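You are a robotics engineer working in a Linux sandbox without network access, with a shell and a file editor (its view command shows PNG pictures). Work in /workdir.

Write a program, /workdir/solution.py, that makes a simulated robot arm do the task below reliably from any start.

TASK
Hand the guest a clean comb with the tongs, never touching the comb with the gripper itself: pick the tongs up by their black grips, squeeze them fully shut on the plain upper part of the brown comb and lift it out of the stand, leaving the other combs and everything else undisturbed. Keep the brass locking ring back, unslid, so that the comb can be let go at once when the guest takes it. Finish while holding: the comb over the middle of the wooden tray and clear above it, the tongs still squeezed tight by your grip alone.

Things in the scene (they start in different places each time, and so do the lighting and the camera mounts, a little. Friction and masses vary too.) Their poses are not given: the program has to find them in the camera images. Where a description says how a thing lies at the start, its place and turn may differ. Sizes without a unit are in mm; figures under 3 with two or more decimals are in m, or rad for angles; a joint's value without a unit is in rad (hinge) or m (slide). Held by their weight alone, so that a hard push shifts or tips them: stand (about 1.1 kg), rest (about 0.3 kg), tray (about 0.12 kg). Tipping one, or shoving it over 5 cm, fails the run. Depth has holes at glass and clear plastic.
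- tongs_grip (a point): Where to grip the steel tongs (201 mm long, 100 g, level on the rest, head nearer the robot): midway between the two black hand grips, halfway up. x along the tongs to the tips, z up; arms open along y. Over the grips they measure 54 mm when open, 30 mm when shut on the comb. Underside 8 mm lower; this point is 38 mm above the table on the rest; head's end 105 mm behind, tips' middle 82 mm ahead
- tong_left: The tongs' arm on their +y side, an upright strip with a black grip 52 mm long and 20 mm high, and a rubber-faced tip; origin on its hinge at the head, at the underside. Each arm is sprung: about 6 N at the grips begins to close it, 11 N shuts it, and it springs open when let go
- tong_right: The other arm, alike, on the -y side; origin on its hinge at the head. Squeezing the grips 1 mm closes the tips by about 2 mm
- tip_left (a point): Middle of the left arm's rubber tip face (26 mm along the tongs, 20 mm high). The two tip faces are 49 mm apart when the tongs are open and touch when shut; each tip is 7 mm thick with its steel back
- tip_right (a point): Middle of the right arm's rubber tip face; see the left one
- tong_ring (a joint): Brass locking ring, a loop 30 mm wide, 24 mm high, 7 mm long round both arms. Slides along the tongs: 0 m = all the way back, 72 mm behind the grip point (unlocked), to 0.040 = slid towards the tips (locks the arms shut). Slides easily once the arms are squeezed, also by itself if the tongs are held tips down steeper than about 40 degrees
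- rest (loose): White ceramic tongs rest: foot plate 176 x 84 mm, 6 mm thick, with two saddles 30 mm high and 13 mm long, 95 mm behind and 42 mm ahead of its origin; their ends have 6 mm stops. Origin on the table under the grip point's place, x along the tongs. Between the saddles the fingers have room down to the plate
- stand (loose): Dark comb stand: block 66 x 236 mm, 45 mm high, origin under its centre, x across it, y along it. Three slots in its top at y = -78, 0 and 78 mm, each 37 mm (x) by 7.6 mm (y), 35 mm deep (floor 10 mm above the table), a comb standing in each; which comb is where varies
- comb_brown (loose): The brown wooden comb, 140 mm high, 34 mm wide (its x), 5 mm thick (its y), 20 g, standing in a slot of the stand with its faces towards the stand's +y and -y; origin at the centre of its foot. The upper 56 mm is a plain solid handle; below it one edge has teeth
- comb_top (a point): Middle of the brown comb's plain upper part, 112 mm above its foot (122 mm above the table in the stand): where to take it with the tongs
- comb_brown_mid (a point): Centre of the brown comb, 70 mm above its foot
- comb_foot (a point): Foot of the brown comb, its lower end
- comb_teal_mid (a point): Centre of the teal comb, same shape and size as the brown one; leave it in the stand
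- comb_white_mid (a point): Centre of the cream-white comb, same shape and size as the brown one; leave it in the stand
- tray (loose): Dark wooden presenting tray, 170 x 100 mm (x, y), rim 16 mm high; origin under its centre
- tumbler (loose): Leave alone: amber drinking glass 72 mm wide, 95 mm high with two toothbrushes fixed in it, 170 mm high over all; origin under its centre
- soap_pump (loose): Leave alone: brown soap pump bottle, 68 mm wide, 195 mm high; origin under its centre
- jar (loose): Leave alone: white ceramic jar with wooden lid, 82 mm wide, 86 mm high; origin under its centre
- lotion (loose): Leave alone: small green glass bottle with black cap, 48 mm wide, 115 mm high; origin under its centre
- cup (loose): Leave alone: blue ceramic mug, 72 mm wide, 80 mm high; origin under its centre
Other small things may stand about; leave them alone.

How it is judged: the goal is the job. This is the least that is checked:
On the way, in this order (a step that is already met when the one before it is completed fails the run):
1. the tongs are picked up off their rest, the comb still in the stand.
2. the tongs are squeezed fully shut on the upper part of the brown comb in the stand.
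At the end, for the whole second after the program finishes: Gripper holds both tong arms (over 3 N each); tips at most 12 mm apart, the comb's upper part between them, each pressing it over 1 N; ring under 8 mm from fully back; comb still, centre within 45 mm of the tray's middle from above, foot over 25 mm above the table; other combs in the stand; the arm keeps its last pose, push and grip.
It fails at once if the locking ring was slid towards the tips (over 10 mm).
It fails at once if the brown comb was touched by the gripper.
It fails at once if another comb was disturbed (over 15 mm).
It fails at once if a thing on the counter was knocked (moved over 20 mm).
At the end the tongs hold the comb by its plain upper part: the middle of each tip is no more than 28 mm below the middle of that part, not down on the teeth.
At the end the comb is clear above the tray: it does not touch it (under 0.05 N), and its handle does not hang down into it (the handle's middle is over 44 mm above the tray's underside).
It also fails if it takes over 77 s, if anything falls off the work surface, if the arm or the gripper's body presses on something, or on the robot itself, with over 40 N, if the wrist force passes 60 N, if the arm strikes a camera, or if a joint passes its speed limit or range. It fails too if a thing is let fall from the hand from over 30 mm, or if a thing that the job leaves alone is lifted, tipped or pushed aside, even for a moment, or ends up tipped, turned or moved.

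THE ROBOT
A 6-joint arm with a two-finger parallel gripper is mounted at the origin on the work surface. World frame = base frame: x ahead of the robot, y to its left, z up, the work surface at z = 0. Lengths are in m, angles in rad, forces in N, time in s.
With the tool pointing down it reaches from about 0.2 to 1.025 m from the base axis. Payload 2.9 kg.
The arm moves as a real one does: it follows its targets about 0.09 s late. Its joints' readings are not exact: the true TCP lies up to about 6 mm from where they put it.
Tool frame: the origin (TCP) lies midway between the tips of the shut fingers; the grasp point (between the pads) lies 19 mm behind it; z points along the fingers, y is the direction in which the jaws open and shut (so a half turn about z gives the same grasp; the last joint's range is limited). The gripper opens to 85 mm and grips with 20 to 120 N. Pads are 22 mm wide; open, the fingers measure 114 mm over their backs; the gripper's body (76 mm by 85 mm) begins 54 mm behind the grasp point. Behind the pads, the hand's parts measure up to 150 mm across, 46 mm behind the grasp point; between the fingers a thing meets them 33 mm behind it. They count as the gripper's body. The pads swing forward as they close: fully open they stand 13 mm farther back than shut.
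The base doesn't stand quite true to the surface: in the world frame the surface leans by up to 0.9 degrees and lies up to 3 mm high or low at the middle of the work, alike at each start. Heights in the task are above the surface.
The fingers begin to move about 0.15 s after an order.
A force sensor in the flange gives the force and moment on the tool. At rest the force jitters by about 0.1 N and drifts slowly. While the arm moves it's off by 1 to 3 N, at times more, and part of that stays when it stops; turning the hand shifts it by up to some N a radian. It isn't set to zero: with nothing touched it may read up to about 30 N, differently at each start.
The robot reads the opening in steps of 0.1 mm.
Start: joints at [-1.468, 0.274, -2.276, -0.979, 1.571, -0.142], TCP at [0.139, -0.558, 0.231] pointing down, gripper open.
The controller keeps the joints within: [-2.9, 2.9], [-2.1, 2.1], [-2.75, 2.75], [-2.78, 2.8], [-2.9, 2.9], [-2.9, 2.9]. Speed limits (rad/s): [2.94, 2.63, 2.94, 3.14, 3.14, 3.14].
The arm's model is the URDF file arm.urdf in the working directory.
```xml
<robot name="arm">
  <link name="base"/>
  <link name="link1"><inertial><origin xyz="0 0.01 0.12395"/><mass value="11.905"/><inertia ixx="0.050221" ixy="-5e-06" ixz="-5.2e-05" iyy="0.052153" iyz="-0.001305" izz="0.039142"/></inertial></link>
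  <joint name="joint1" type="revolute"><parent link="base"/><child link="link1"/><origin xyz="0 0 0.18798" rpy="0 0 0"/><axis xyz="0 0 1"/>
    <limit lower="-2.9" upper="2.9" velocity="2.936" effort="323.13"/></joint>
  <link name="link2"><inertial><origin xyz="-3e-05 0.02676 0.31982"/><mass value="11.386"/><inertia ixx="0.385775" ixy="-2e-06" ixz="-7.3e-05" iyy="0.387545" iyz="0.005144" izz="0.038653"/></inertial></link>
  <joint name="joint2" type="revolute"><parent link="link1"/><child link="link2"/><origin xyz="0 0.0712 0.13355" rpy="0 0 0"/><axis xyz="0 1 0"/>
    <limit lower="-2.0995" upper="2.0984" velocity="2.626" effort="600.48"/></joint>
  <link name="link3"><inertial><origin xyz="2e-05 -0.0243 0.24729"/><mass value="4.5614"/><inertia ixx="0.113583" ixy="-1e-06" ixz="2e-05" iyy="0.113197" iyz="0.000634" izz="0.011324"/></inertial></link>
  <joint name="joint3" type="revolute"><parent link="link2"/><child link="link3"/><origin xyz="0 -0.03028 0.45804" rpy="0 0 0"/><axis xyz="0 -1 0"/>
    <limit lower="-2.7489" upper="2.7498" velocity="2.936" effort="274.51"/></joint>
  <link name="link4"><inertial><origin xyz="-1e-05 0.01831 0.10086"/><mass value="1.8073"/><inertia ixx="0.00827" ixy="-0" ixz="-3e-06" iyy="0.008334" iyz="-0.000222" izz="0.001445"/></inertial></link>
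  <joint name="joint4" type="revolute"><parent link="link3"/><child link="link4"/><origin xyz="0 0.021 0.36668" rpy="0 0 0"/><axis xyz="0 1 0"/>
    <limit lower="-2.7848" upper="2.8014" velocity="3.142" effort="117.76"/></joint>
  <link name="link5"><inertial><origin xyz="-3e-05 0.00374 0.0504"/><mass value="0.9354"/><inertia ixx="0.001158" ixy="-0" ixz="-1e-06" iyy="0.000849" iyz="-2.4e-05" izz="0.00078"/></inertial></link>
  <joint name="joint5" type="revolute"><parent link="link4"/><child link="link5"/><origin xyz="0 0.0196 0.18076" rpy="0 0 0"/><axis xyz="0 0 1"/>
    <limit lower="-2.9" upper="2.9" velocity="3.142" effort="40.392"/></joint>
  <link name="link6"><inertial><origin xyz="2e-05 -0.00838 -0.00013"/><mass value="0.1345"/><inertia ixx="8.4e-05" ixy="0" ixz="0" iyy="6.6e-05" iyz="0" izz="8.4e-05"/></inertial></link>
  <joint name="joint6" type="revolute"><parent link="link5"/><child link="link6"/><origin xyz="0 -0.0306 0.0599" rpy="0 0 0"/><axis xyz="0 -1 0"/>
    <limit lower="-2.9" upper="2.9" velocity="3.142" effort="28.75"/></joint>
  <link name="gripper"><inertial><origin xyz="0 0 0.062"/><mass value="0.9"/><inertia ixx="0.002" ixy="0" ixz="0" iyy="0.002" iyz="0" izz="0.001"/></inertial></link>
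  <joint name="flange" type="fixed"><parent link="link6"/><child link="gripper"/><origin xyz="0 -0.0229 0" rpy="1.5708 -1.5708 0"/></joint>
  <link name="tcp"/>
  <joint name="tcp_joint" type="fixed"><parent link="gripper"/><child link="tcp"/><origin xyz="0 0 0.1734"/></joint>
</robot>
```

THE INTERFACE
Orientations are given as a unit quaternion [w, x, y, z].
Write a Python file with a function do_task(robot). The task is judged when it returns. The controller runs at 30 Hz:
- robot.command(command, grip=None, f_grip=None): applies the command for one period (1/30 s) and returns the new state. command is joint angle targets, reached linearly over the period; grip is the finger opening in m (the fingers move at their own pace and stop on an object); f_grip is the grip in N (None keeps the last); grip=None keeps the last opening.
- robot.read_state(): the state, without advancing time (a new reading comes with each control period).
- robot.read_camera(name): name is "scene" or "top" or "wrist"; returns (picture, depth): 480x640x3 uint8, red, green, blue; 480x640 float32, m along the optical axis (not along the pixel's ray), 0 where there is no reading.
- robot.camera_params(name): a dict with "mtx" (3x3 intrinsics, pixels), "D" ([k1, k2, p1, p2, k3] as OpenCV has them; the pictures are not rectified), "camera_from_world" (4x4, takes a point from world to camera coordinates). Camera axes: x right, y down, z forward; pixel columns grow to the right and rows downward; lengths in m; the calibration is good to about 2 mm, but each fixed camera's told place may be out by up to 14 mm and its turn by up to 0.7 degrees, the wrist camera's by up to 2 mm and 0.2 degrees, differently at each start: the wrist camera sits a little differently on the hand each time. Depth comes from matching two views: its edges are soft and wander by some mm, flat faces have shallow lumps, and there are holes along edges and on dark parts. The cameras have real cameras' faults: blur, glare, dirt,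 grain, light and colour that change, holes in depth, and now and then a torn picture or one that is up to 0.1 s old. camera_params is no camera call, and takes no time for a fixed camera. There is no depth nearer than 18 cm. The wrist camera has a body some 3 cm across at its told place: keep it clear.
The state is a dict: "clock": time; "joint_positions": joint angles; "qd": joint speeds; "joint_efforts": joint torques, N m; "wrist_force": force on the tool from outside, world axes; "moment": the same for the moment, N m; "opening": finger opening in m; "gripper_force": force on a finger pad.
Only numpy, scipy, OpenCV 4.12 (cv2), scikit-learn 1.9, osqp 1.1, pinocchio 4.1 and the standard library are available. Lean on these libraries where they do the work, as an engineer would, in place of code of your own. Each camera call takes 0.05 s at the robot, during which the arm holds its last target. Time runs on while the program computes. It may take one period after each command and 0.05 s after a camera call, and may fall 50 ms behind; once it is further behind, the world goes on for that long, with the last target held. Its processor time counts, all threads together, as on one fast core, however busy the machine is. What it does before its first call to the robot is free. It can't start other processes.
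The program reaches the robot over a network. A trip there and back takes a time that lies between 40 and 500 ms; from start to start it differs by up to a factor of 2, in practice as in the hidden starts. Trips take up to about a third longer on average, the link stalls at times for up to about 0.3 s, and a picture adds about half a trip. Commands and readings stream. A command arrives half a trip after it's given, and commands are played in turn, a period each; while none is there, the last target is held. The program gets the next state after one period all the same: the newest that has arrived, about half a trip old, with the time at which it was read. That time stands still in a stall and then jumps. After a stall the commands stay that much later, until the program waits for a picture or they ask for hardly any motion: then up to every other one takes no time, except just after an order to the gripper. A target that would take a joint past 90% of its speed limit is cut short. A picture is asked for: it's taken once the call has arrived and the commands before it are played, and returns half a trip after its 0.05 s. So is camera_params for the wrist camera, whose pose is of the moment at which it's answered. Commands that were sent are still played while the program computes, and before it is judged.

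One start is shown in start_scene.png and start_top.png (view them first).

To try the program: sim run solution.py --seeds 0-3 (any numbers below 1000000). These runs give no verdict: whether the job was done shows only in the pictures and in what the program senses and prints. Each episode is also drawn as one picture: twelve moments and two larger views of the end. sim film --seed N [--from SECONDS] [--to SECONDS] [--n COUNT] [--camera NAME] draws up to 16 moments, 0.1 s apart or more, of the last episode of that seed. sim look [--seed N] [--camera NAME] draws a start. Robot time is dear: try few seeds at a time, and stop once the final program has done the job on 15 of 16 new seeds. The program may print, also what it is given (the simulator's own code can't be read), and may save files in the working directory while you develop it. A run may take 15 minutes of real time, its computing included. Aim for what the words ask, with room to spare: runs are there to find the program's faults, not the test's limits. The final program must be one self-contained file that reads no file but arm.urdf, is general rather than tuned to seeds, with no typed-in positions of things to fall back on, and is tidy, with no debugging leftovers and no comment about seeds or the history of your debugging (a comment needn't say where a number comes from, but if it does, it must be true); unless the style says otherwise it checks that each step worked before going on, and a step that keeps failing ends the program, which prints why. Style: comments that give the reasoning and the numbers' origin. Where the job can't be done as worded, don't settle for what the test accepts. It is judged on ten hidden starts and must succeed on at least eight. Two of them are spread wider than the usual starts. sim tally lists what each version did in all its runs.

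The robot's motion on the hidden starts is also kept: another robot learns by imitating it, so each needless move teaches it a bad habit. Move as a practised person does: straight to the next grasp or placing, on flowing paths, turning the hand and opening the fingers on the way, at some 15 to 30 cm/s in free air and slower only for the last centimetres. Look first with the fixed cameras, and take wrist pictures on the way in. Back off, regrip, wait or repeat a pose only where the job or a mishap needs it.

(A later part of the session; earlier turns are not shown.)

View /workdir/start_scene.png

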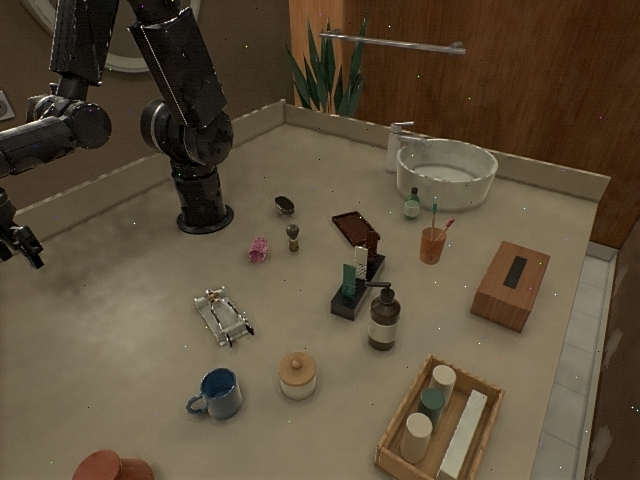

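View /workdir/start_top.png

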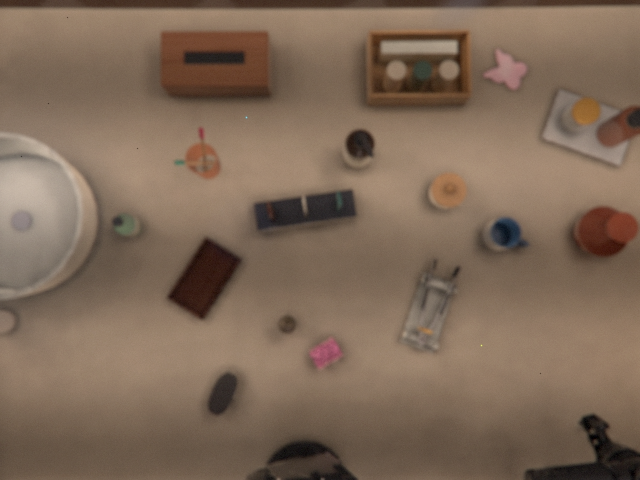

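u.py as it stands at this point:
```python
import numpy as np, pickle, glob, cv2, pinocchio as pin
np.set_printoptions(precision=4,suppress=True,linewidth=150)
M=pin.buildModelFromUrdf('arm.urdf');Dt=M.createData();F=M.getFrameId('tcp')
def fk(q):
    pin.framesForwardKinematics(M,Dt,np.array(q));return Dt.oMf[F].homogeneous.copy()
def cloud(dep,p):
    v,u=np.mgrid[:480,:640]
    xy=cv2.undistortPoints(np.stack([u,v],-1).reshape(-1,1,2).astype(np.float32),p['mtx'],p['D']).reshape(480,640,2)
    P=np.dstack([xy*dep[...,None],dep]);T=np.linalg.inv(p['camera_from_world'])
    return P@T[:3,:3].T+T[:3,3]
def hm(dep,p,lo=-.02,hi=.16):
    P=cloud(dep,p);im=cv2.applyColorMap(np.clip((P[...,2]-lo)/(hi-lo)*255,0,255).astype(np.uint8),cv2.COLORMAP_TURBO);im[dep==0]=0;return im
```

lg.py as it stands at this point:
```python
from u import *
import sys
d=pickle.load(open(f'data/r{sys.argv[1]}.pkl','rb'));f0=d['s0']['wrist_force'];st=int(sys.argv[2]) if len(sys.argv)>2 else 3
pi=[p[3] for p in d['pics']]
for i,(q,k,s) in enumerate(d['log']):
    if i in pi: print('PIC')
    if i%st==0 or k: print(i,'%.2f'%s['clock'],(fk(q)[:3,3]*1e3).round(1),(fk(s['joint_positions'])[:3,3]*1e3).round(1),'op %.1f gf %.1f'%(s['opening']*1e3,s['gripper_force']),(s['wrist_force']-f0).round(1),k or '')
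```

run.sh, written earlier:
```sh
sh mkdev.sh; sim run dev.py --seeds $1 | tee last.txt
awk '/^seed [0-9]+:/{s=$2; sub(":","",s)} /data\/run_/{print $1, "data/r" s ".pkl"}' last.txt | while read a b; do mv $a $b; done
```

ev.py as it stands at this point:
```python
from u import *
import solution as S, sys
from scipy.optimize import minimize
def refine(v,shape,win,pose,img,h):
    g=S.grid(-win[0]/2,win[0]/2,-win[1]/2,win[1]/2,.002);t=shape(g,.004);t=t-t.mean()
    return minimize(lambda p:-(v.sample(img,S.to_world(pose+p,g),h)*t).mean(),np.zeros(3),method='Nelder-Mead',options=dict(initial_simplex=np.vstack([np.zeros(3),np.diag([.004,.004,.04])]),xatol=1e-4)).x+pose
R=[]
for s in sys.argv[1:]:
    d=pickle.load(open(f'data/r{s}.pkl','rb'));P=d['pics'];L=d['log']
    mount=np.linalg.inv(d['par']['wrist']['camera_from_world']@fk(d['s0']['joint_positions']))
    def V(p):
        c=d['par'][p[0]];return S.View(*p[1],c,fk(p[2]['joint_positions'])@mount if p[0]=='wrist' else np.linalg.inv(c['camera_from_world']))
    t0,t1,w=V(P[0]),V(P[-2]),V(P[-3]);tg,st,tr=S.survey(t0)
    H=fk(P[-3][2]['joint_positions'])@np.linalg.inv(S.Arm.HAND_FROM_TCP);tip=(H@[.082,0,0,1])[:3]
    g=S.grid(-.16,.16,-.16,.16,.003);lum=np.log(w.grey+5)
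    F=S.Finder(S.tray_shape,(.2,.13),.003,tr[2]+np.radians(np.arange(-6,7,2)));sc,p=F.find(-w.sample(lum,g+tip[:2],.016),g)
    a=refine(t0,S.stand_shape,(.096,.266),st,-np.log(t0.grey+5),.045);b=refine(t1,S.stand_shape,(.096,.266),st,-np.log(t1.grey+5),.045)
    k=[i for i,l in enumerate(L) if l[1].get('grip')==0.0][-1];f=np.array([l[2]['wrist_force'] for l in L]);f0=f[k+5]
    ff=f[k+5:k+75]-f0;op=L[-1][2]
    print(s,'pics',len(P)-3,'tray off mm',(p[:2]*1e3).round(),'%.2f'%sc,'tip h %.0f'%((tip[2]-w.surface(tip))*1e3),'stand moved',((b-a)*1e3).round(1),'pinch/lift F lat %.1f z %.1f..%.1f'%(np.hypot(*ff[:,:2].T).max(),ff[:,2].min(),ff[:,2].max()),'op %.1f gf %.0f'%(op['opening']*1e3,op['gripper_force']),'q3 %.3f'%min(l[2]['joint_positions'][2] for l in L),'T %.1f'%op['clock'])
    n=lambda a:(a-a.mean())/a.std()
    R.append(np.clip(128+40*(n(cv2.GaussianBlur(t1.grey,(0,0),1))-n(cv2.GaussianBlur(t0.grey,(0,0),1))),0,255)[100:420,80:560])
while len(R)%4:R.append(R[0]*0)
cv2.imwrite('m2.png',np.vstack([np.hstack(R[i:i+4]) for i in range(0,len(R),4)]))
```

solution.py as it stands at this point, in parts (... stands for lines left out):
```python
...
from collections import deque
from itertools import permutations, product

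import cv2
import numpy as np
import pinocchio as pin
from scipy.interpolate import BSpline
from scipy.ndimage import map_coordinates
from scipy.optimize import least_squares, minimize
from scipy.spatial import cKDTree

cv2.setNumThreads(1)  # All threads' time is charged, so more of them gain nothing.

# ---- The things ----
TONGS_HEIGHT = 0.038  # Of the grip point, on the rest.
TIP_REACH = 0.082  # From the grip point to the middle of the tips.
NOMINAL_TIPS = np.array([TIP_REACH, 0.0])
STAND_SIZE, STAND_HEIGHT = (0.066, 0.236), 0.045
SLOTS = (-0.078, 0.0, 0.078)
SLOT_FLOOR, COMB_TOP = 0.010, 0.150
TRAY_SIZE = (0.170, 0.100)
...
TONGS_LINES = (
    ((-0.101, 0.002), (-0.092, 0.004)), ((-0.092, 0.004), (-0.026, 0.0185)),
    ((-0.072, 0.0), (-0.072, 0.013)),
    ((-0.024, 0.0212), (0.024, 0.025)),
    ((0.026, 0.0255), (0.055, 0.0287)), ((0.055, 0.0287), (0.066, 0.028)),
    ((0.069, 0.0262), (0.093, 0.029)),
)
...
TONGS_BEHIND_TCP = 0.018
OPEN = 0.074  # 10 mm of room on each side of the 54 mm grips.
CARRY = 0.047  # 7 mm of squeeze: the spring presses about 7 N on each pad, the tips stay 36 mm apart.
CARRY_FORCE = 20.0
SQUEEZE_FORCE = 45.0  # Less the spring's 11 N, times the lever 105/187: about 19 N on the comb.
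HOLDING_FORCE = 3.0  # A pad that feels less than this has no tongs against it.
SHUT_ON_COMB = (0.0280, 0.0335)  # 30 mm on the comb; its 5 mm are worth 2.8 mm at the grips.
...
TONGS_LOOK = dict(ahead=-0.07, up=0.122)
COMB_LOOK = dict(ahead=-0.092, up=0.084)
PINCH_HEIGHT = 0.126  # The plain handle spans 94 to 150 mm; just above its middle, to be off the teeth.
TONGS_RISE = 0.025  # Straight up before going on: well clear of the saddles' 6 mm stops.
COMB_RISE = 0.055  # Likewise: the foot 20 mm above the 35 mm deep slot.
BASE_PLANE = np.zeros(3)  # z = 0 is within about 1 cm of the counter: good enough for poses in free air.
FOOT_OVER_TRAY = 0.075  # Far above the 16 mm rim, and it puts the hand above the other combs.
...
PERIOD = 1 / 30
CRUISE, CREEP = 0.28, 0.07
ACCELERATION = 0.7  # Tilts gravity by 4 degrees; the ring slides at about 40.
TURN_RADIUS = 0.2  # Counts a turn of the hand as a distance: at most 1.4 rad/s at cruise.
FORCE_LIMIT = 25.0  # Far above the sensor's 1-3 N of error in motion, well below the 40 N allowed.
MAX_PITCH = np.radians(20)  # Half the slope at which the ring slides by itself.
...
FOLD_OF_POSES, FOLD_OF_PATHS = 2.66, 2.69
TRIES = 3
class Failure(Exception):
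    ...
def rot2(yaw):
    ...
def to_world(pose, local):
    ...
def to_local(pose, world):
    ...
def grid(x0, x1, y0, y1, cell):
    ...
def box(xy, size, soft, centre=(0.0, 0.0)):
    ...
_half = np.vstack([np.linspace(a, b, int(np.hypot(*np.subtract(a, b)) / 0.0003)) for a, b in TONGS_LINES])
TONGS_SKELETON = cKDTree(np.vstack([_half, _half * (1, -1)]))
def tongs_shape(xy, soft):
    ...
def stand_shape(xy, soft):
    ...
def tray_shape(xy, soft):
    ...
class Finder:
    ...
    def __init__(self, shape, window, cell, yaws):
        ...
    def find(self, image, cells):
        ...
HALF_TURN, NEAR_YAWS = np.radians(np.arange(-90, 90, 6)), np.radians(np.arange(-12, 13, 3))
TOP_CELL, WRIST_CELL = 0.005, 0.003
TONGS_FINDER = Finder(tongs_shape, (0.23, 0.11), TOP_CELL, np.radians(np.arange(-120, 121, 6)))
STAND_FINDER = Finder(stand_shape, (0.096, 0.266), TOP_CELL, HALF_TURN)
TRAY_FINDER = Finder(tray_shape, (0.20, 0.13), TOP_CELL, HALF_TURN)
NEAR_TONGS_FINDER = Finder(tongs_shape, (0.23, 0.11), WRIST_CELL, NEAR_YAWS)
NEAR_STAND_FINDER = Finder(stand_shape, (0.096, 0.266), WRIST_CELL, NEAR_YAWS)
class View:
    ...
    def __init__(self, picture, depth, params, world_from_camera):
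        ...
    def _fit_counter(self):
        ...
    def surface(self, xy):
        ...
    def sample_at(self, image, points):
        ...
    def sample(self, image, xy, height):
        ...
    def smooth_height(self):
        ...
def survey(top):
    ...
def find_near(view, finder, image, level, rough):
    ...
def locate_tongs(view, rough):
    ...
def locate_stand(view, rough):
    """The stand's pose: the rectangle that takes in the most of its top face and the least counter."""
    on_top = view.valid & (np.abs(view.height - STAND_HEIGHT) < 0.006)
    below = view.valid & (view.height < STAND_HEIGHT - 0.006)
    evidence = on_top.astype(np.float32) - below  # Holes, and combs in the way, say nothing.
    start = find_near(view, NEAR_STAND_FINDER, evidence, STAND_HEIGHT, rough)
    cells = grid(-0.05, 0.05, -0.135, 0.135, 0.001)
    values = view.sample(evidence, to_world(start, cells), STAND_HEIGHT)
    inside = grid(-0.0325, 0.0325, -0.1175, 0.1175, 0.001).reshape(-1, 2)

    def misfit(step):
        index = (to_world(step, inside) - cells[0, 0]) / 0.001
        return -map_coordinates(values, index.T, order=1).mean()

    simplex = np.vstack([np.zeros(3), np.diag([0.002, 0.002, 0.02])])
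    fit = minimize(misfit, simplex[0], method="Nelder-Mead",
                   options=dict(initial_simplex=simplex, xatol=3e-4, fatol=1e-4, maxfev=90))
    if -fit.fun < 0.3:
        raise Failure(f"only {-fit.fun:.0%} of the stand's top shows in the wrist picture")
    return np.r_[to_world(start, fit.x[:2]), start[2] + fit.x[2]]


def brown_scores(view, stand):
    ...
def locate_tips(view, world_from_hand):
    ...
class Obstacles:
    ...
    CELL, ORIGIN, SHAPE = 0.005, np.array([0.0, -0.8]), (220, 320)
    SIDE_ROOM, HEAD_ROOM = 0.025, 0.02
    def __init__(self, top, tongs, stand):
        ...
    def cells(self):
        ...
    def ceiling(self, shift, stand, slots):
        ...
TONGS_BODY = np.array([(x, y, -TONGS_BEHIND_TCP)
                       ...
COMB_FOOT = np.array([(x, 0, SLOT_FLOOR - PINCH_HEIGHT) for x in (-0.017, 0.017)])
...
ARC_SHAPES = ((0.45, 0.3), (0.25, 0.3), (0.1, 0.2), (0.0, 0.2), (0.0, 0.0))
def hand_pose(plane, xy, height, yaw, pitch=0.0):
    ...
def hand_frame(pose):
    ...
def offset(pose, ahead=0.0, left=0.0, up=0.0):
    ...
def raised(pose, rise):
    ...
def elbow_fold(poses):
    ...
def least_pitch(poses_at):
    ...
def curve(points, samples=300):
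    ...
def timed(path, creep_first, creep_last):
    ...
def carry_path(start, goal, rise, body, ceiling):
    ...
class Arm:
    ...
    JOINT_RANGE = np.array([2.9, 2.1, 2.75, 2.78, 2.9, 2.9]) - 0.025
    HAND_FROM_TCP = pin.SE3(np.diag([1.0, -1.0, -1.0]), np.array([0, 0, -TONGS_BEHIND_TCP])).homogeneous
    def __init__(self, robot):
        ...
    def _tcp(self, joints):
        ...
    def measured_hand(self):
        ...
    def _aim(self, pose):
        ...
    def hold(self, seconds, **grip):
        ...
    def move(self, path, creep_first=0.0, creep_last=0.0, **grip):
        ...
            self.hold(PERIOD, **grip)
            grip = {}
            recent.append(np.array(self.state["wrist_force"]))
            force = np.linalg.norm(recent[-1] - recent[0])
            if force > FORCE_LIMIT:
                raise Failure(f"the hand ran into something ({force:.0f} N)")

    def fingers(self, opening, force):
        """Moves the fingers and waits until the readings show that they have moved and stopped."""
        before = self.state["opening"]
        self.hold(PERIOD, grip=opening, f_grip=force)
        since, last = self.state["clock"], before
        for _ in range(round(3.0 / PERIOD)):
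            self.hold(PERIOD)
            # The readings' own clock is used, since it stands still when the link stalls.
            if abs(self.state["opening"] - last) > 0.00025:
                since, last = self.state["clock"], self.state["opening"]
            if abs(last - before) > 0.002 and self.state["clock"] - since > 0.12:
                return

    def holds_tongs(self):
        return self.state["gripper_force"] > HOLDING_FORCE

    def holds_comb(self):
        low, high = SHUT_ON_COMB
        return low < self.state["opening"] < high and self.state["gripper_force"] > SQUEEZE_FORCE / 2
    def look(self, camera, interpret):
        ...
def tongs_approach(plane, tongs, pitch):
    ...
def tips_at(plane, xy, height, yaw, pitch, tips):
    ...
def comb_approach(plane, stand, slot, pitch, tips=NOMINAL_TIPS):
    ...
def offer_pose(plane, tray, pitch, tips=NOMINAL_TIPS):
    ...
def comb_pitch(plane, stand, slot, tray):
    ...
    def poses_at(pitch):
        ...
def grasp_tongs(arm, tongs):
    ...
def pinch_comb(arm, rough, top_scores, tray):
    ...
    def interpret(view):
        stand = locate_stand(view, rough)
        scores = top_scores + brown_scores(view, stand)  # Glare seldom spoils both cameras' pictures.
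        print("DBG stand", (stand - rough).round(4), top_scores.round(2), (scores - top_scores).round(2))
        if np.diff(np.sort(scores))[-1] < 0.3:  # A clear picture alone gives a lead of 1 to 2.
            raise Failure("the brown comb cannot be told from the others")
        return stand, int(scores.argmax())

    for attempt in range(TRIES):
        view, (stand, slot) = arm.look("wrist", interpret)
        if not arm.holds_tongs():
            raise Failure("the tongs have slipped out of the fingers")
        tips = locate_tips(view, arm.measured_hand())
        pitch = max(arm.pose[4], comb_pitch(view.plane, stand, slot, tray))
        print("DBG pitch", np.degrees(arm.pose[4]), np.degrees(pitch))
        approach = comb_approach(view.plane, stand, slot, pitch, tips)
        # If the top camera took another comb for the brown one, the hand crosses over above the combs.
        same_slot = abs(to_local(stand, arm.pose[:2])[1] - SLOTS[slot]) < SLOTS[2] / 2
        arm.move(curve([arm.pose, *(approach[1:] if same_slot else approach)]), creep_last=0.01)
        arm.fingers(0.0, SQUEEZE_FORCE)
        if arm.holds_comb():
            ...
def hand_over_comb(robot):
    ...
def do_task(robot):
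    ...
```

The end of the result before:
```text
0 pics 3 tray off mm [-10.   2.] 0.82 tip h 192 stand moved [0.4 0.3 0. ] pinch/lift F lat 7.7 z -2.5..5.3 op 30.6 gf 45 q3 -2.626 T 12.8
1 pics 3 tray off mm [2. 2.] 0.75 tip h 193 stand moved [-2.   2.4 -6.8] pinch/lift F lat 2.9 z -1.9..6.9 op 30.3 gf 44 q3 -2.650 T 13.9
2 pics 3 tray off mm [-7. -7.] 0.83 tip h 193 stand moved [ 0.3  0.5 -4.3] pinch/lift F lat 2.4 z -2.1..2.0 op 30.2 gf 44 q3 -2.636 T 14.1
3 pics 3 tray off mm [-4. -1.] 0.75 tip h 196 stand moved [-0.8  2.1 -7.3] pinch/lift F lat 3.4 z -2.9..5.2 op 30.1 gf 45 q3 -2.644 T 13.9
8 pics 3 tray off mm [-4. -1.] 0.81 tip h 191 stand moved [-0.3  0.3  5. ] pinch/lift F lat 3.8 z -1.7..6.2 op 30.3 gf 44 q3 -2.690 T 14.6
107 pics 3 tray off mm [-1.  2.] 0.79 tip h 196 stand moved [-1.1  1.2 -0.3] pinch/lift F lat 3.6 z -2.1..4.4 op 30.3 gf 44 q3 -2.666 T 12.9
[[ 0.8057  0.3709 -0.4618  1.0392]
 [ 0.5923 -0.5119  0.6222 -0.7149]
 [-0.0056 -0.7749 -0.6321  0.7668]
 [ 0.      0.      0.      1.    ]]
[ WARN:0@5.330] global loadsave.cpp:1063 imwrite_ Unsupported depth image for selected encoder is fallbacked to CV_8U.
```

```bash
cd /workdir; sed -i 's/\[.72,-.52,.55,.55\]/[.77,-.47,.52,.6]/' ringtest.py; sim run ringtest.py --seeds 4; python3 -c "
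from u import *
import solution as S
im,p,H=pickle.load(open('data/ring.pkl','rb'));v=S.View(*im,p,np.linalg.inv(p['camera_from_world']))
g=S.grid(-.14,.03,-.13,.14,.00025);P=np.dstack([g[...,1],0*g[...,0]-.008,g[...,0]])@H[:3,:3].T+H[:3,3]
a=v.sample_at(v.picture,P)[::-1,:,::-1].clip(0,255).astype(np.uint8).copy();a=cv2.normalize(a,None,0,255,cv2.NORM_MINMAX)
for x in (-.105,-.072,-.062,0,.082,.095): cv2.line(a,(int((x+.13)/.00025),0),(int((x+.13)/.00025),50),(0,255,0))
cv2.imwrite('m.png',a)"
```

View /workdir/m.png

View /workdir/m2.png

```text
seed 4: ran (21.57 s, 0.34 s of it while the program computed)
  peaks (forces smoothed over 0.04 s; joint_speed as a share of its limit): {'wrist_N': 12.9, 'joint_speed': 0.46}
  printed:
    DBG stand [-0.0027  0.0033  0.0459] [-0.3  -0.06  1.77] [-1.27  1.45  2.58]
    DBG tips (0.7791764736175537, array([0.0825, 0.0025]))
    DBG pitch 20.0 20.0
    Holding the brown comb over the tray.
seed 4 drawn, picture: /workdir/pics/film_22_4.png
1 run
```

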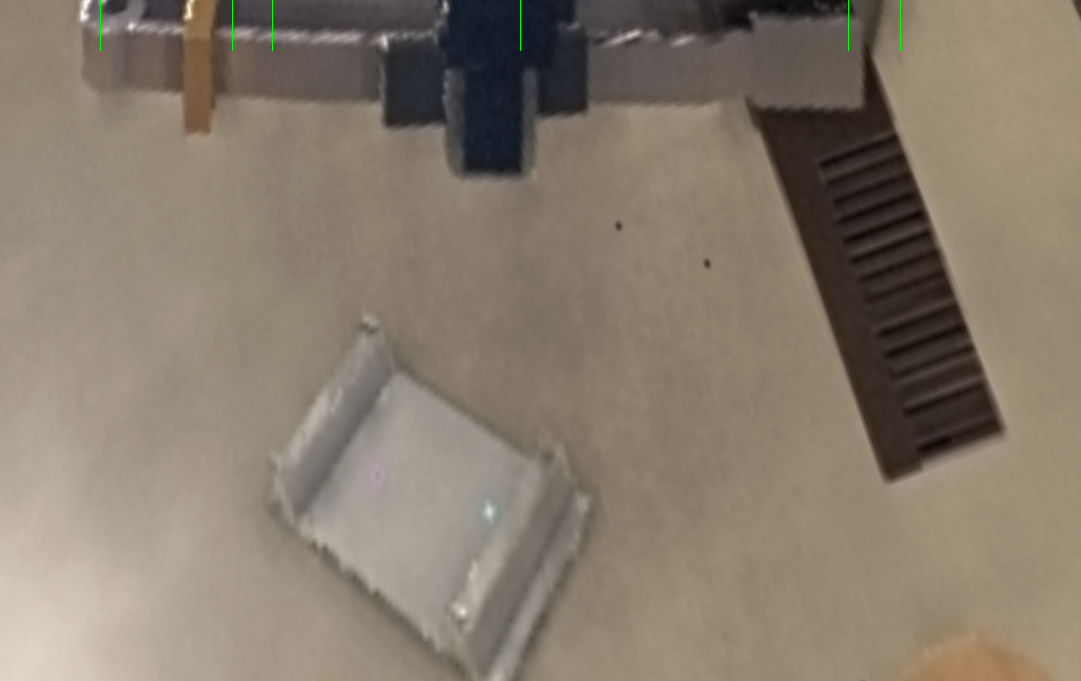

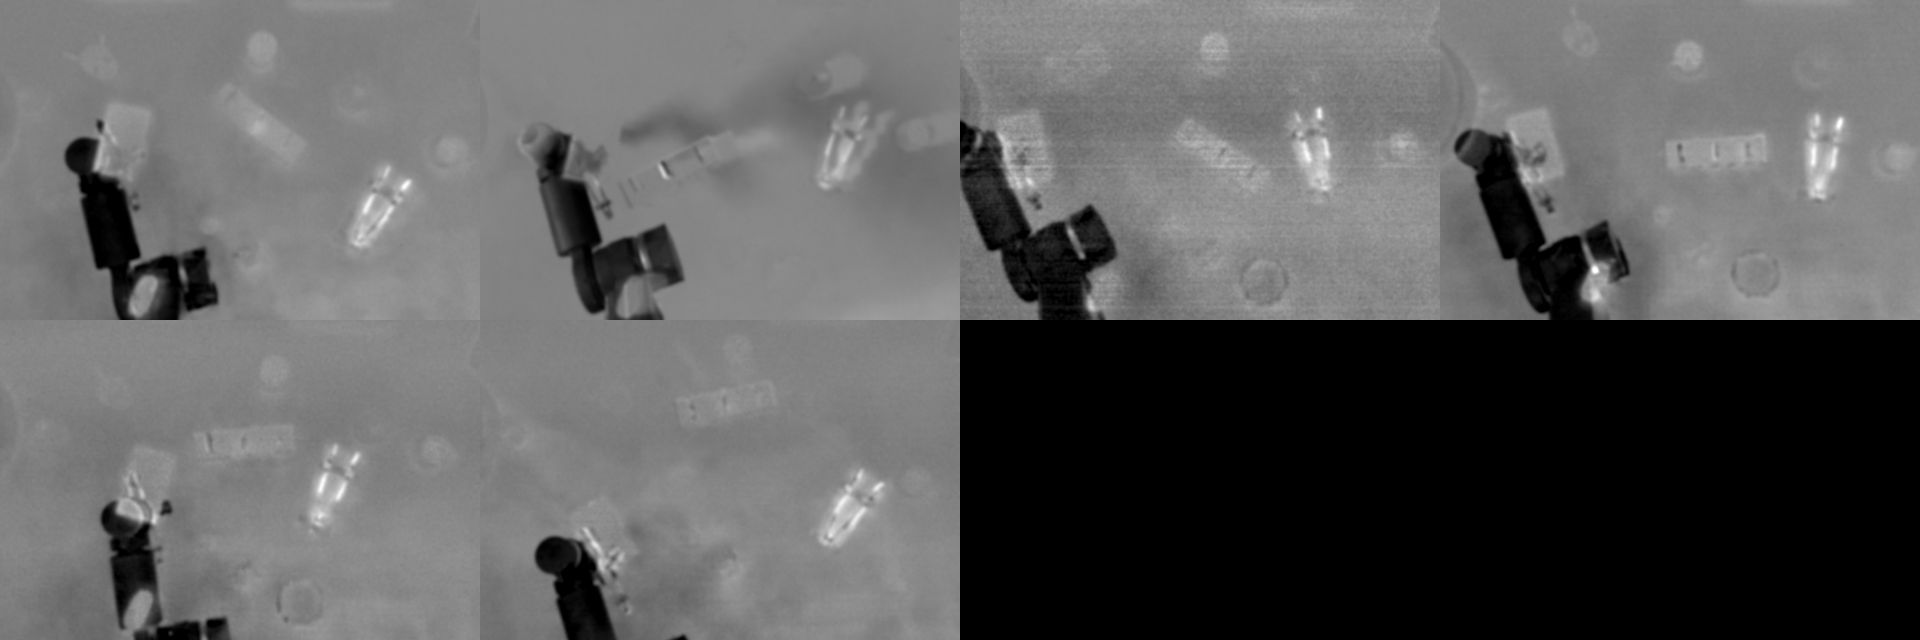

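```bash
cd /workdir; cat > t8.py <<'E'
from u import *
import solution as S,sys
R=[]
for s in sys.argv[1:]:
    d=pickle.load(open(f'data/r{s}.pkl','rb'));P=d['pics'];c=d['par']['top']
    t0,t1=[S.View(*p[1],c,np.linalg.inv(c['camera_from_world'])) for p in (P[0],P[-2])];tg,st,tr=S.survey(t0)
    g=S.to_world(st,S.grid(-.06,.06,-.15,.15,.0005));r=[]
    for t in (t0,t1):
        a=cv2.normalize(t.sample(t.picture,g,.045)[...,::-1].copy(),None,0,255,cv2.NORM_MINMAX).astype(np.uint8)
        cv2.rectangle(a,(64,54),(536,186),(0,255,0));[cv2.line(a,(x,0),(x,70),(0,0,255)) for x in (144,300,456)];r.append(a)
    R.append(np.vstack(r))
cv2.imwrite('m.png',np.hstack(R))
E
python3 t8.py 1 3 8; python3 lg.py 1 1 | awk '/grip.: 0.0,/{f=1} f&&n++<62&&n%2==0'
```

View /workdir/m.png

```text
250 10.46 [457.3 -15.5 121.1] [430.7 -26.  127.9] op 47.1 gf 6.7 [ 1.4 10.1 -1.9] 
252 10.53 [457.3 -15.5 121.1] [439.8 -23.  125.5] op 47.1 gf 6.7 [ 1.   9.3 -2.4] 
254 10.59 [457.3 -15.5 121.1] [447.2 -20.6 124.2] op 47.1 gf 6.7 [ 2.1  9.9 -2.5] 
256 10.67 [457.3 -15.5 121.1] [453.4 -18.  123.5] op 47.1 gf 6.7 [ 0.9 10.3 -2. ] 
258 10.74 [457.3 -15.5 121.1] [456.7 -16.7 123. ] op 47.1 gf 6.7 [ 1.6 10.1 -2. ] 
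260 10.81 [457.3 -15.5 121.1] [457.6 -16.2 122.8] op 47.1 gf 6.7 [ 1.  10.1 -2. ] 
262 10.87 [457.3 -15.5 121.1] [457.6 -16.  122.6] op 47.1 gf 6.7 [ 1.  10.1 -1.9] 
264 10.93 [457.3 -15.5 121.1] [457.6 -15.9 122.6] op 40.0 gf 8.7 [ 0.9  9.8 -2. ] 
266 11.00 [457.3 -15.5 121.1] [457.6 -15.9 122.6] op 30.5 gf 41.8 [ 1.4  8.1 -1.3] 
268 11.07 [457.3 -15.5 121.1] [457.3 -15.8 122.3] op 30.3 gf 44.5 [ 1.4  8.8 -0.3] 
270 11.13 [457.3 -15.5 121.1] [457.3 -15.8 122.1] op 30.3 gf 44.6 [0.8 8.4 0.7] 
272 11.21 [457.3 -15.5 121.6] [457.5 -15.9 121.7] op 30.3 gf 44.6 [0.5 8.3 2. ] 
274 11.27 [457.3 -15.5 123.5] [457.6 -15.9 121.5] op 30.3 gf 44.7 [0.4 8.3 2. ] 
276 11.31 [457.3 -15.4 127. ] [457.6 -15.8 121.4] op 30.3 gf 44.7 [0.3 8.4 2.2] 
278 11.38 [457.3 -15.4 131.6] [457.5 -15.9 121.3] op 30.3 gf 44.7 [0.9 8.5 2.4] 
280 11.45 [457.3 -15.4 136.7] [457.5 -15.6 121.2] op 30.3 gf 44.7 [0.6 8.  2.3] 
282 11.55 [457.3 -15.4 143.5] [457.3 -15.6 121.1] op 30.3 gf 44.8 [1. 8. 3.] 
284 11.61 [457.2 -15.4 152.8] [456.6 -15.5 120.5] op 30.3 gf 45.0 [0.5 8.  3.6] 
286 11.68 [457.2 -15.4 163.1] [455.3 -15.2 119.6] op 30.3 gf 45.6 [1.6 7.  3.7] 
288 11.75 [457.2 -15.4 171.9] [454.3 -15.1 121.5] op 30.3 gf 45.8 [ 3.3  8.  -1.6] 
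290 11.82 [457.3 -14.9 178.4] [454.4 -15.1 126.5] op 30.3 gf 44.4 [ 2.2  9.3 -3.1] 
292 11.88 [458.7 -10.8 183.1] [454.8 -15.1 133.1] op 30.3 gf 44.4 [ 1.  10.2 -2. ] 
294 11.95 [461.3  -3.5 186.5] [454.4 -15.1 140.1] op 30.3 gf 44.4 [ 2.1  9.2 -2.6] 
296 12.02 [465.    7.2 189.3] [454.  -15.  148.9] op 30.3 gf 44.5 [ 3.3  8.6 -3.8] 
298 12.07 [469.9  20.9 191.4] [454.3 -15.1 156.8] op 30.3 gf 44.4 [ 1.7 10.1 -3.5] 
300 12.13 [475.5  37.1 192.9] [455.7 -15.2 167.9] op 30.3 gf 44.4 [ 1.2 10.1 -2.5] 
302 12.18 [481.6  54.5 193.7] [456.9 -15.1 174.9] op 30.3 gf 44.4 [ 0.7  9.9 -0.8] 
304 12.27 [487.5  72.2 194.4] [458.2 -12.5 181.7] op 30.3 gf 44.4 [ 0.9  9.6 -2.2] 
306 12.33 [492.6  90.1 194.9] [459.2  -6.5 184.3] op 30.3 gf 44.4 [ 1.4  8.1 -2.4] 
308 12.42 [496.8 108.2 195.5] [462.9   5.7 186.9] op 30.3 gf 44.4 [ 0.1  8.4 -1. ] 
310 12.47 [499.3 125.4 195.9] [467.   17.2 189.1] op 30.3 gf 44.4 [ 0.1  9.  -2.9]
```

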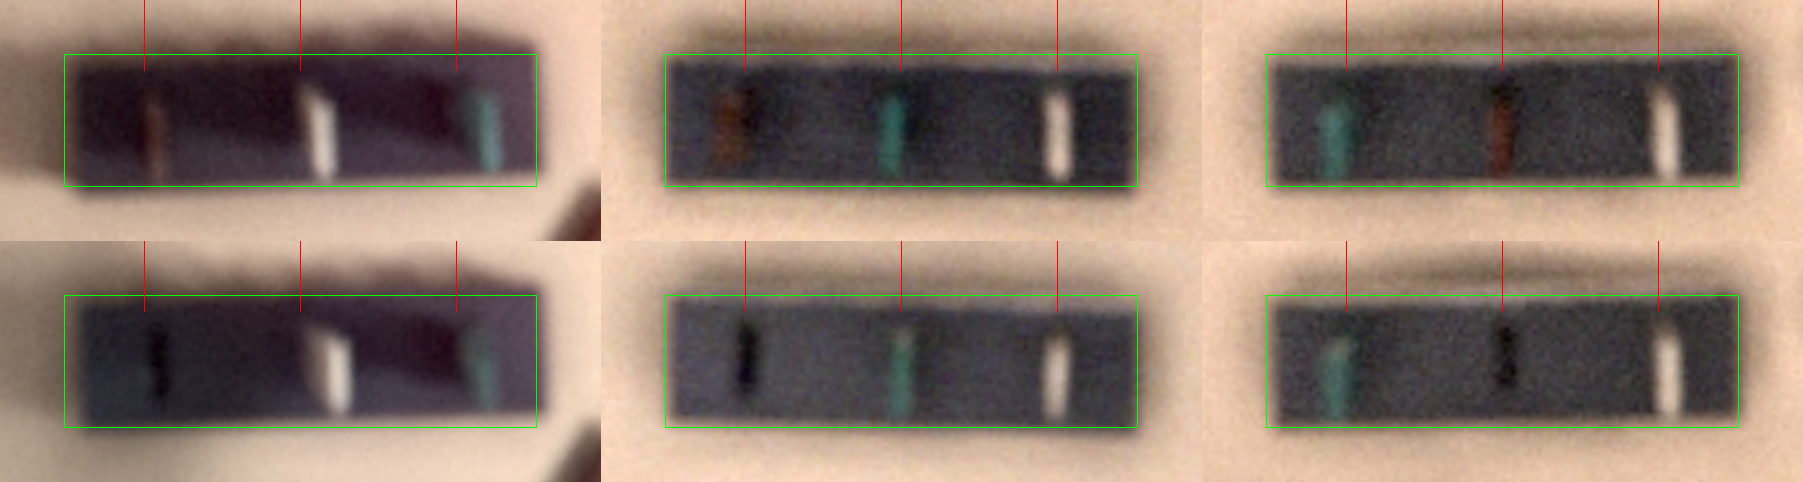

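```bash
cd /workdir; sim film --seed 1 --from 10.6 --to 12.1 --n 16 --camera wrist; cat > t9.py <<'E'
from u import *
import solution as S,sys
for s in sys.argv[1:]:
    d=pickle.load(open(f'data/r{s}.pkl','rb'));P=d['pics'];c=d['par']['top']
    mount=np.linalg.inv(d['par']['wrist']['camera_from_world']@fk(d['s0']['joint_positions']))
    t0=S.View(*P[0][1],c,np.linalg.inv(c['camera_from_world']));st=S.survey(t0)[1]
    w=S.View(*P[2][1],d['par']['wrist'],fk(P[2][2]['joint_positions'])@mount);st=S.locate_stand(w,st)
    xy=S.to_local(st,w.points[...,:2]);o=[]
    for y in S.SLOTS:
        k=(abs(xy[...,0])<.014)&(abs(xy[...,1]-y)<.014)&(w.height>.06)&(w.height<.15)
        o.append('n%d y@45 %.1f y@126 %.1f'%(k.sum(),*(np.polyval(np.polyfit(w.height[k],xy[k][:,1]-y,1),[.045,.126])*1e3)) if k.sum()>30 else '-')
    print(s,o)
E
python3 t9.py 0 1 2 3 8 107
```

```text
picture: /workdir/pics/part_0_1.png
0 ['n802 y@45 -0.5 y@126 1.2', '-', 'n602 y@45 -2.5 y@126 -5.0']
1 ['-', 'n788 y@45 -2.1 y@126 -3.5', 'n1369 y@45 -2.1 y@126 -3.4']
2 ['n744 y@45 0.1 y@126 2.1', '-', 'n736 y@45 -1.8 y@126 -2.9']
3 ['-', 'n630 y@45 -1.5 y@126 -2.8', 'n1477 y@45 -1.0 y@126 -2.9']
8 ['n697 y@45 0.4 y@126 2.4', '-', 'n656 y@45 -0.7 y@126 -2.9']
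107 ['n764 y@45 -0.5 y@126 1.4', '-', 'n753 y@45 -2.4 y@126 -3.9']
```

View /workdir/pics/part_0_1.png

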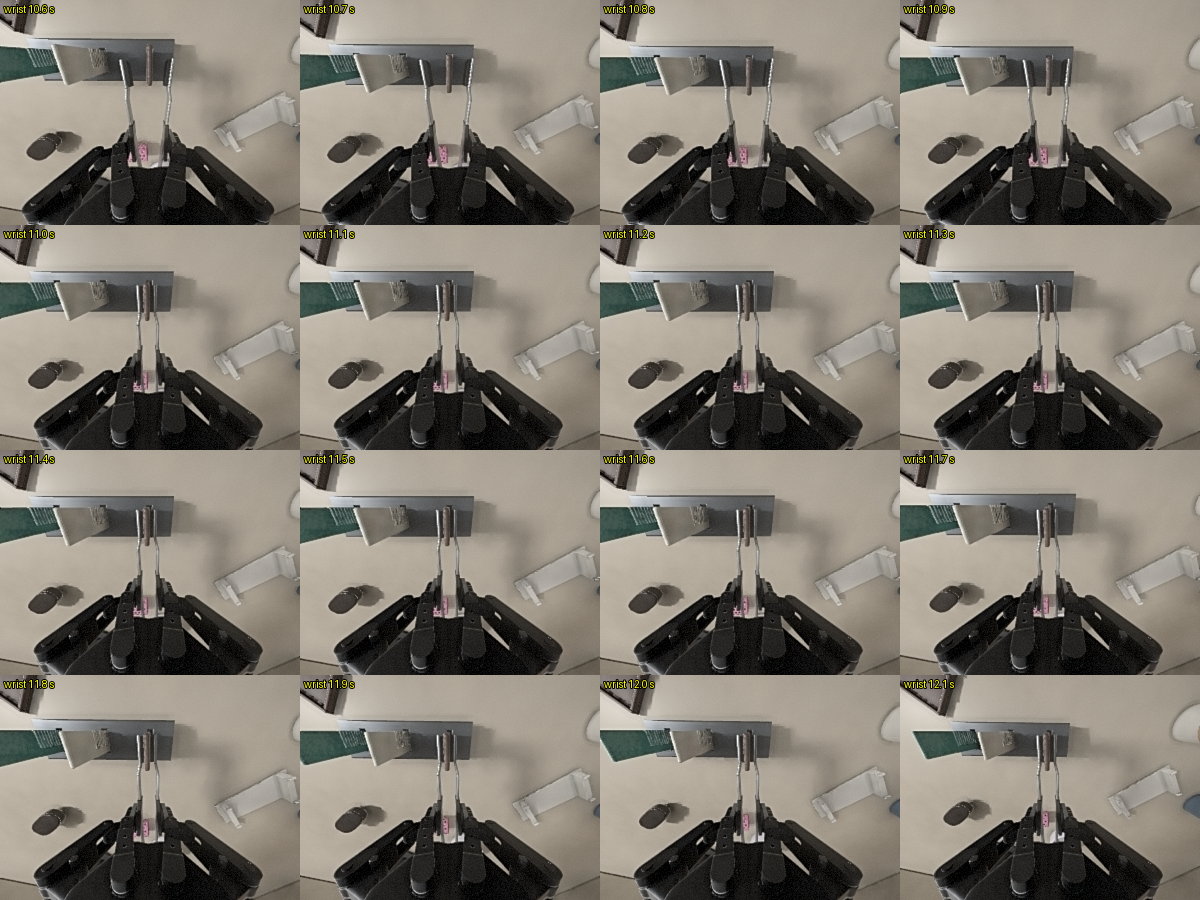

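```bash
cd /workdir; cat > t10.py <<'E'
from u import *
import solution as S,sys
for s in sys.argv[1:]:
    d=pickle.load(open(f'data/r{s}.pkl','rb'));P=d['pics'];c=d['par']['top'];L=d['log']
    mount=np.linalg.inv(d['par']['wrist']['camera_from_world']@fk(d['s0']['joint_positions']))
    t0=S.View(*P[0][1],c,np.linalg.inv(c['camera_from_world']));st=S.survey(t0)[1]
    w=S.View(*P[2][1],d['par']['wrist'],fk(P[2][2]['joint_positions'])@mount);st=S.locate_stand(w,st)
    o=[]
    for sg in (-1,1):
        g=S.grid(-.030,-.022,sg*.118-.008,sg*.118+.008,.0002);xy=S.to_world(st,g)
        a=w.sample(w.grey,xy,.045).mean(0);da=np.convolve(np.gradient(a)*sg,np.ones(9),'same')
        t=w.sample((w.valid&(abs(w.height-.045)<.006)),xy,.045).mean(0)
        o+=['col %.1f dep %.1f'%(da.argmax()*.2-8,sg*(t.sum()*.2-8.1))]
    op=np.array([l[2]['opening'] for l in L]);k=np.argmax(op<.031);f=np.array([l[2]['wrist_force'] for l in L]);j=np.argmax(op<.045)
    T=fk(L[k][2]['joint_positions']);e=(T[:2,3]-fk(L[k][0])[:2,3])@S.rot2(st[2])
    print(s,o,'F',((f[k+1:k+5].mean(0)-f[j-3:j].mean(0))[:2]@S.rot2(st[2])).round(1),'track',(e*1e3).round(1))
E
python3 t10.py 0 1 2 3 8 107
```

```text
0 ['col -1.0 dep 0.5', 'col -2.4 dep -2.5'] F [-0.3 -1.2] track [0.  0.1]
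1 ['col -0.6 dep -0.4', 'col -1.4 dep -1.6'] F [-0.5 -1.4] track [ 0.1 -0.5]
2 ['col -0.6 dep 0.0', 'col 0.0 dep -0.6'] F [-0.3 -1.1] track [-0.7  0.1]
3 ['col -0.4 dep -0.1', 'col -0.4 dep -3.5'] F [-0.3 -1.8] track [-0.3  0.1]
8 ['col -0.6 dep -0.4', 'col 0.0 dep -0.3'] F [-0.3 -1.4] track [-0.  -0.1]
107 ['col -0.8 dep 0.1', 'col -1.6 dep -1.8'] F [-0.  -1.7] track [ 0.4 -0.4]
```

```bash
cd /workdir; python3 - <<'E'
s=open('solution.py').read()
def rep(a,b):
    global s
    assert s.count(a)==1,a
    s=s.replace(a,b)
rep('''    return np.r_[to_world(start, fit.x[:2]), start[2] + fit.x[2]]
''','''    pose = np.r_[to_world(start, fit.x[:2]), start[2] + fit.x[2]]
    # Depth has a shadow on one side of things, which biases the fit by about 1 mm just where the slot
    # has least play. The block's two ends, dark against the counter in the colour picture, set that right.
    ends = []
    for side in (-1, 1):
        strip = grid(-0.030, -0.021, -0.006, 0.006, 0.0002)  # Along the near edge, where no comb hides it.
        profile = view.sample(view.grey, to_world(pose, strip + (0, side * STAND_SIZE[1] / 2)), STAND_HEIGHT).mean(0)
        ends.append(strip[0, np.argmax(side * gaussian_filter1d(profile, 4, order=1)), 1])
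    if abs(ends[0] - ends[1]) < 0.0025:  # They give the block its right length, so both are real edges.
        pose[:2] = to_world(pose, (0, np.mean(ends)))
    return pose
''')
rep("import map_coordinates","import gaussian_filter1d, map_coordinates")
rep('''        arm.fingers(0.0, SQUEEZE_FORCE)
''','''        arm.squeeze()
''')
rep('''    def holds_tongs(self):''','''    def squeeze(self):
        """Shuts the tongs. At the fingers' own pace the tips would hit the comb at over 25 cm/s and jolt
        the stand, so the fingers are led to the comb over 0.4 s before they are told to bear down."""
        for opening in np.linspace(CARRY, SHUT_ON_COMB[0], 13)[1:]:
            self.hold(PERIOD, grip=opening, f_grip=CARRY_FORCE)
        self.fingers(0.0, SQUEEZE_FORCE, settled=lambda state: state["gripper_force"] > SQUEEZE_FORCE * 0.8)

    def holds_tongs(self):''')
i=s.index("    def fingers(");j=s.index("    def squeeze(")
s=s[:i]+'''    def fingers(self, opening, force, done=None):
        """Orders the fingers to an opening, and waits until readings have shown them there (or `done`)
        for 0.1 s. The readings' own clock is used, since it stands still when the link stalls."""
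        done = done or (lambda state: abs(state["opening"] - opening) < 0.001)
        self.hold(PERIOD, grip=opening, f_grip=force)
        since = self.state["clock"]
        for _ in range(round(2.5 / PERIOD)):  # Far longer than the slowest trip, a stall and the move.
            self.hold(PERIOD)
            if not done(self.state):
                since = self.state["clock"]
            elif self.state["clock"] - since > 0.1:
                return

'''+s[j:]
s=s.replace("settled=lambda","done=lambda")
rep('''        return self.state["gripper_force"] > HOLDING_FORCE''','''        return self.state["gripper_force"] > HOLDING_FORCE and abs(self.state["opening"] - CARRY) < 0.003''')
open('solution.py','w').write(s)
E
sed -i "s/if l\[1\].get('grip')==0.0\]\[-1\]/if l[1].get('grip')==0.0][-1]-8/; s/k+75/k+85/" ev.py
sh run.sh 1; sh run.sh 102; sh run.sh 125;  sh run.sh 114; python3 t10.py 1 102 125 114; python3 ev.py 1 102 125 114; python3 t8.py 1 102 114
```

View /workdir/m.png

```text
seed 1: ran (16.82 s, 0.38 s of it while the program computed)
  peaks (forces smoothed over 0.04 s; joint_speed as a share of its limit): {'wrist_N': 13.5, 'joint_speed': 0.39}
  printed:
    DBG stand [-0.0058  0.0033  0.0463] [ 1.37 -0.37 -0.37] [ 0.81 -0.06 -0.12]
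    DBG tips (0.8105334043502808, array([0.081, 0.004]))
    DBG pitch 10.0 10.0
    Holding the brown comb over the tray.
    data/run_9634872_215.pkl
seed 1 drawn, picture: /workdir/pics/film_23_1.png
1 run
seed 102: ran (16.12 s, 0.56 s of it while the program computed)
  peaks (forces smoothed over 0.04 s; joint_speed as a share of its limit): {'wrist_N': 15.19, 'joint_speed': 0.43}
  printed:
    DBG stand [ 0.0006  0.0003 -0.0121] [ 1.25 -0.08 -0.24] [ 1.29  0.67 -0.29]
    DBG tips (0.42896968126296997, array([0.081 , 0.0025]))
    DBG pitch 0.0 0.0
    Holding the brown comb over the tray.
    data/run_9690910_305.pkl
seed 102 drawn, picture: /workdir/pics/film_24_102.png
1 run
seed 125: ran (16.28 s, 0.51 s of it while the program computed)
  peaks (forces smoothed over 0.04 s; joint_speed as a share of its limit): {'wrist_N': 11.74, 'joint_speed': 0.33}
  printed:
    DBG stand [-0.002   0.0081 -0.0184] [ 0.38 -0.04  0.2 ] [-1.35 -0.64  3.05]
    DBG tips (0.8116002082824707, array([0.081, 0.001]))
    DBG pitch 10.0 10.0
    Holding the brown comb over the tray.
    data/run_9738350_29.pkl
seed 125 drawn, picture: /workdir/pics/film_25_125.png
1 run
seed 114: ran (15.38 s, 0.47 s of it while the program computed)
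  peaks (forces smoothed over 0.04 s; joint_speed as a share of its limit): {'wrist_N': 11.66, 'joint_speed': 0.35}
  printed:
    DBG stand [-0.0053 -0.0037 -0.0521] [ 1.93 -0.31 -0.47] [ 2.28  1.18 -0.98]
    DBG tips (0.7769951820373535, array([0.083, 0.002]))
    DBG pitch 10.0 10.0
    Holding the brown comb over the tray.
    data/run_9788498_673.pkl
seed 114 drawn, picture: /workdir/pics/film_26_114.png
1 run
1 ['col -0.2 dep 4.1', 'col 0.0 dep -1.0'] F [-0.3 -1.2] track [-0.3 -0.1]
102 ['col -0.2 dep 0.9', 'col 0.2 dep -0.1'] F [-0.5 -2. ] track [-0.6  0.4]
125 ['col -0.2 dep 0.3', 'col -3.0 dep -3.0'] F [-0.6 -1.4] track [-0.4 -0.2]
114 ['col 0.0 dep 0.3', 'col 0.0 dep 0.0'] F [-0.  -0.5] track [-0.1  0. ]
1 pics 3 tray off mm [2. 2.] 0.75 tip h 193 stand moved [-1.5  2.6 -0.7] pinch/lift F lat 3.6 z -2.0..4.9 op 30.3 gf 45 q3 -2.649 T 13.9
102 pics 3 tray off mm [-4.  2.] 0.83 tip h 194 stand moved [-1.4  2.6 -7.3] pinch/lift F lat 3.9 z -2.3..3.6 op 30.2 gf 44 q3 -2.656 T 13.6
125 pics 3 tray off mm [ 2. -1.] 0.74 tip h 193 stand moved [ 0.6 -0.1 -6.4] pinch/lift F lat 3.6 z -1.9..1.9 op 30.2 gf 45 q3 -2.589 T 13.9
114 pics 3 tray off mm [2. 5.] 0.79 tip h 193 stand moved [-1.   0.8 -5.5] pinch/lift F lat 2.7 z -1.7..3.0 op 30.7 gf 44 q3 -2.655 T 13.1
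[ WARN:0@4.992] global loadsave.cpp:1063 imwrite_ Unsupported depth image for selected encoder is fallbacked to CV_8U.
```

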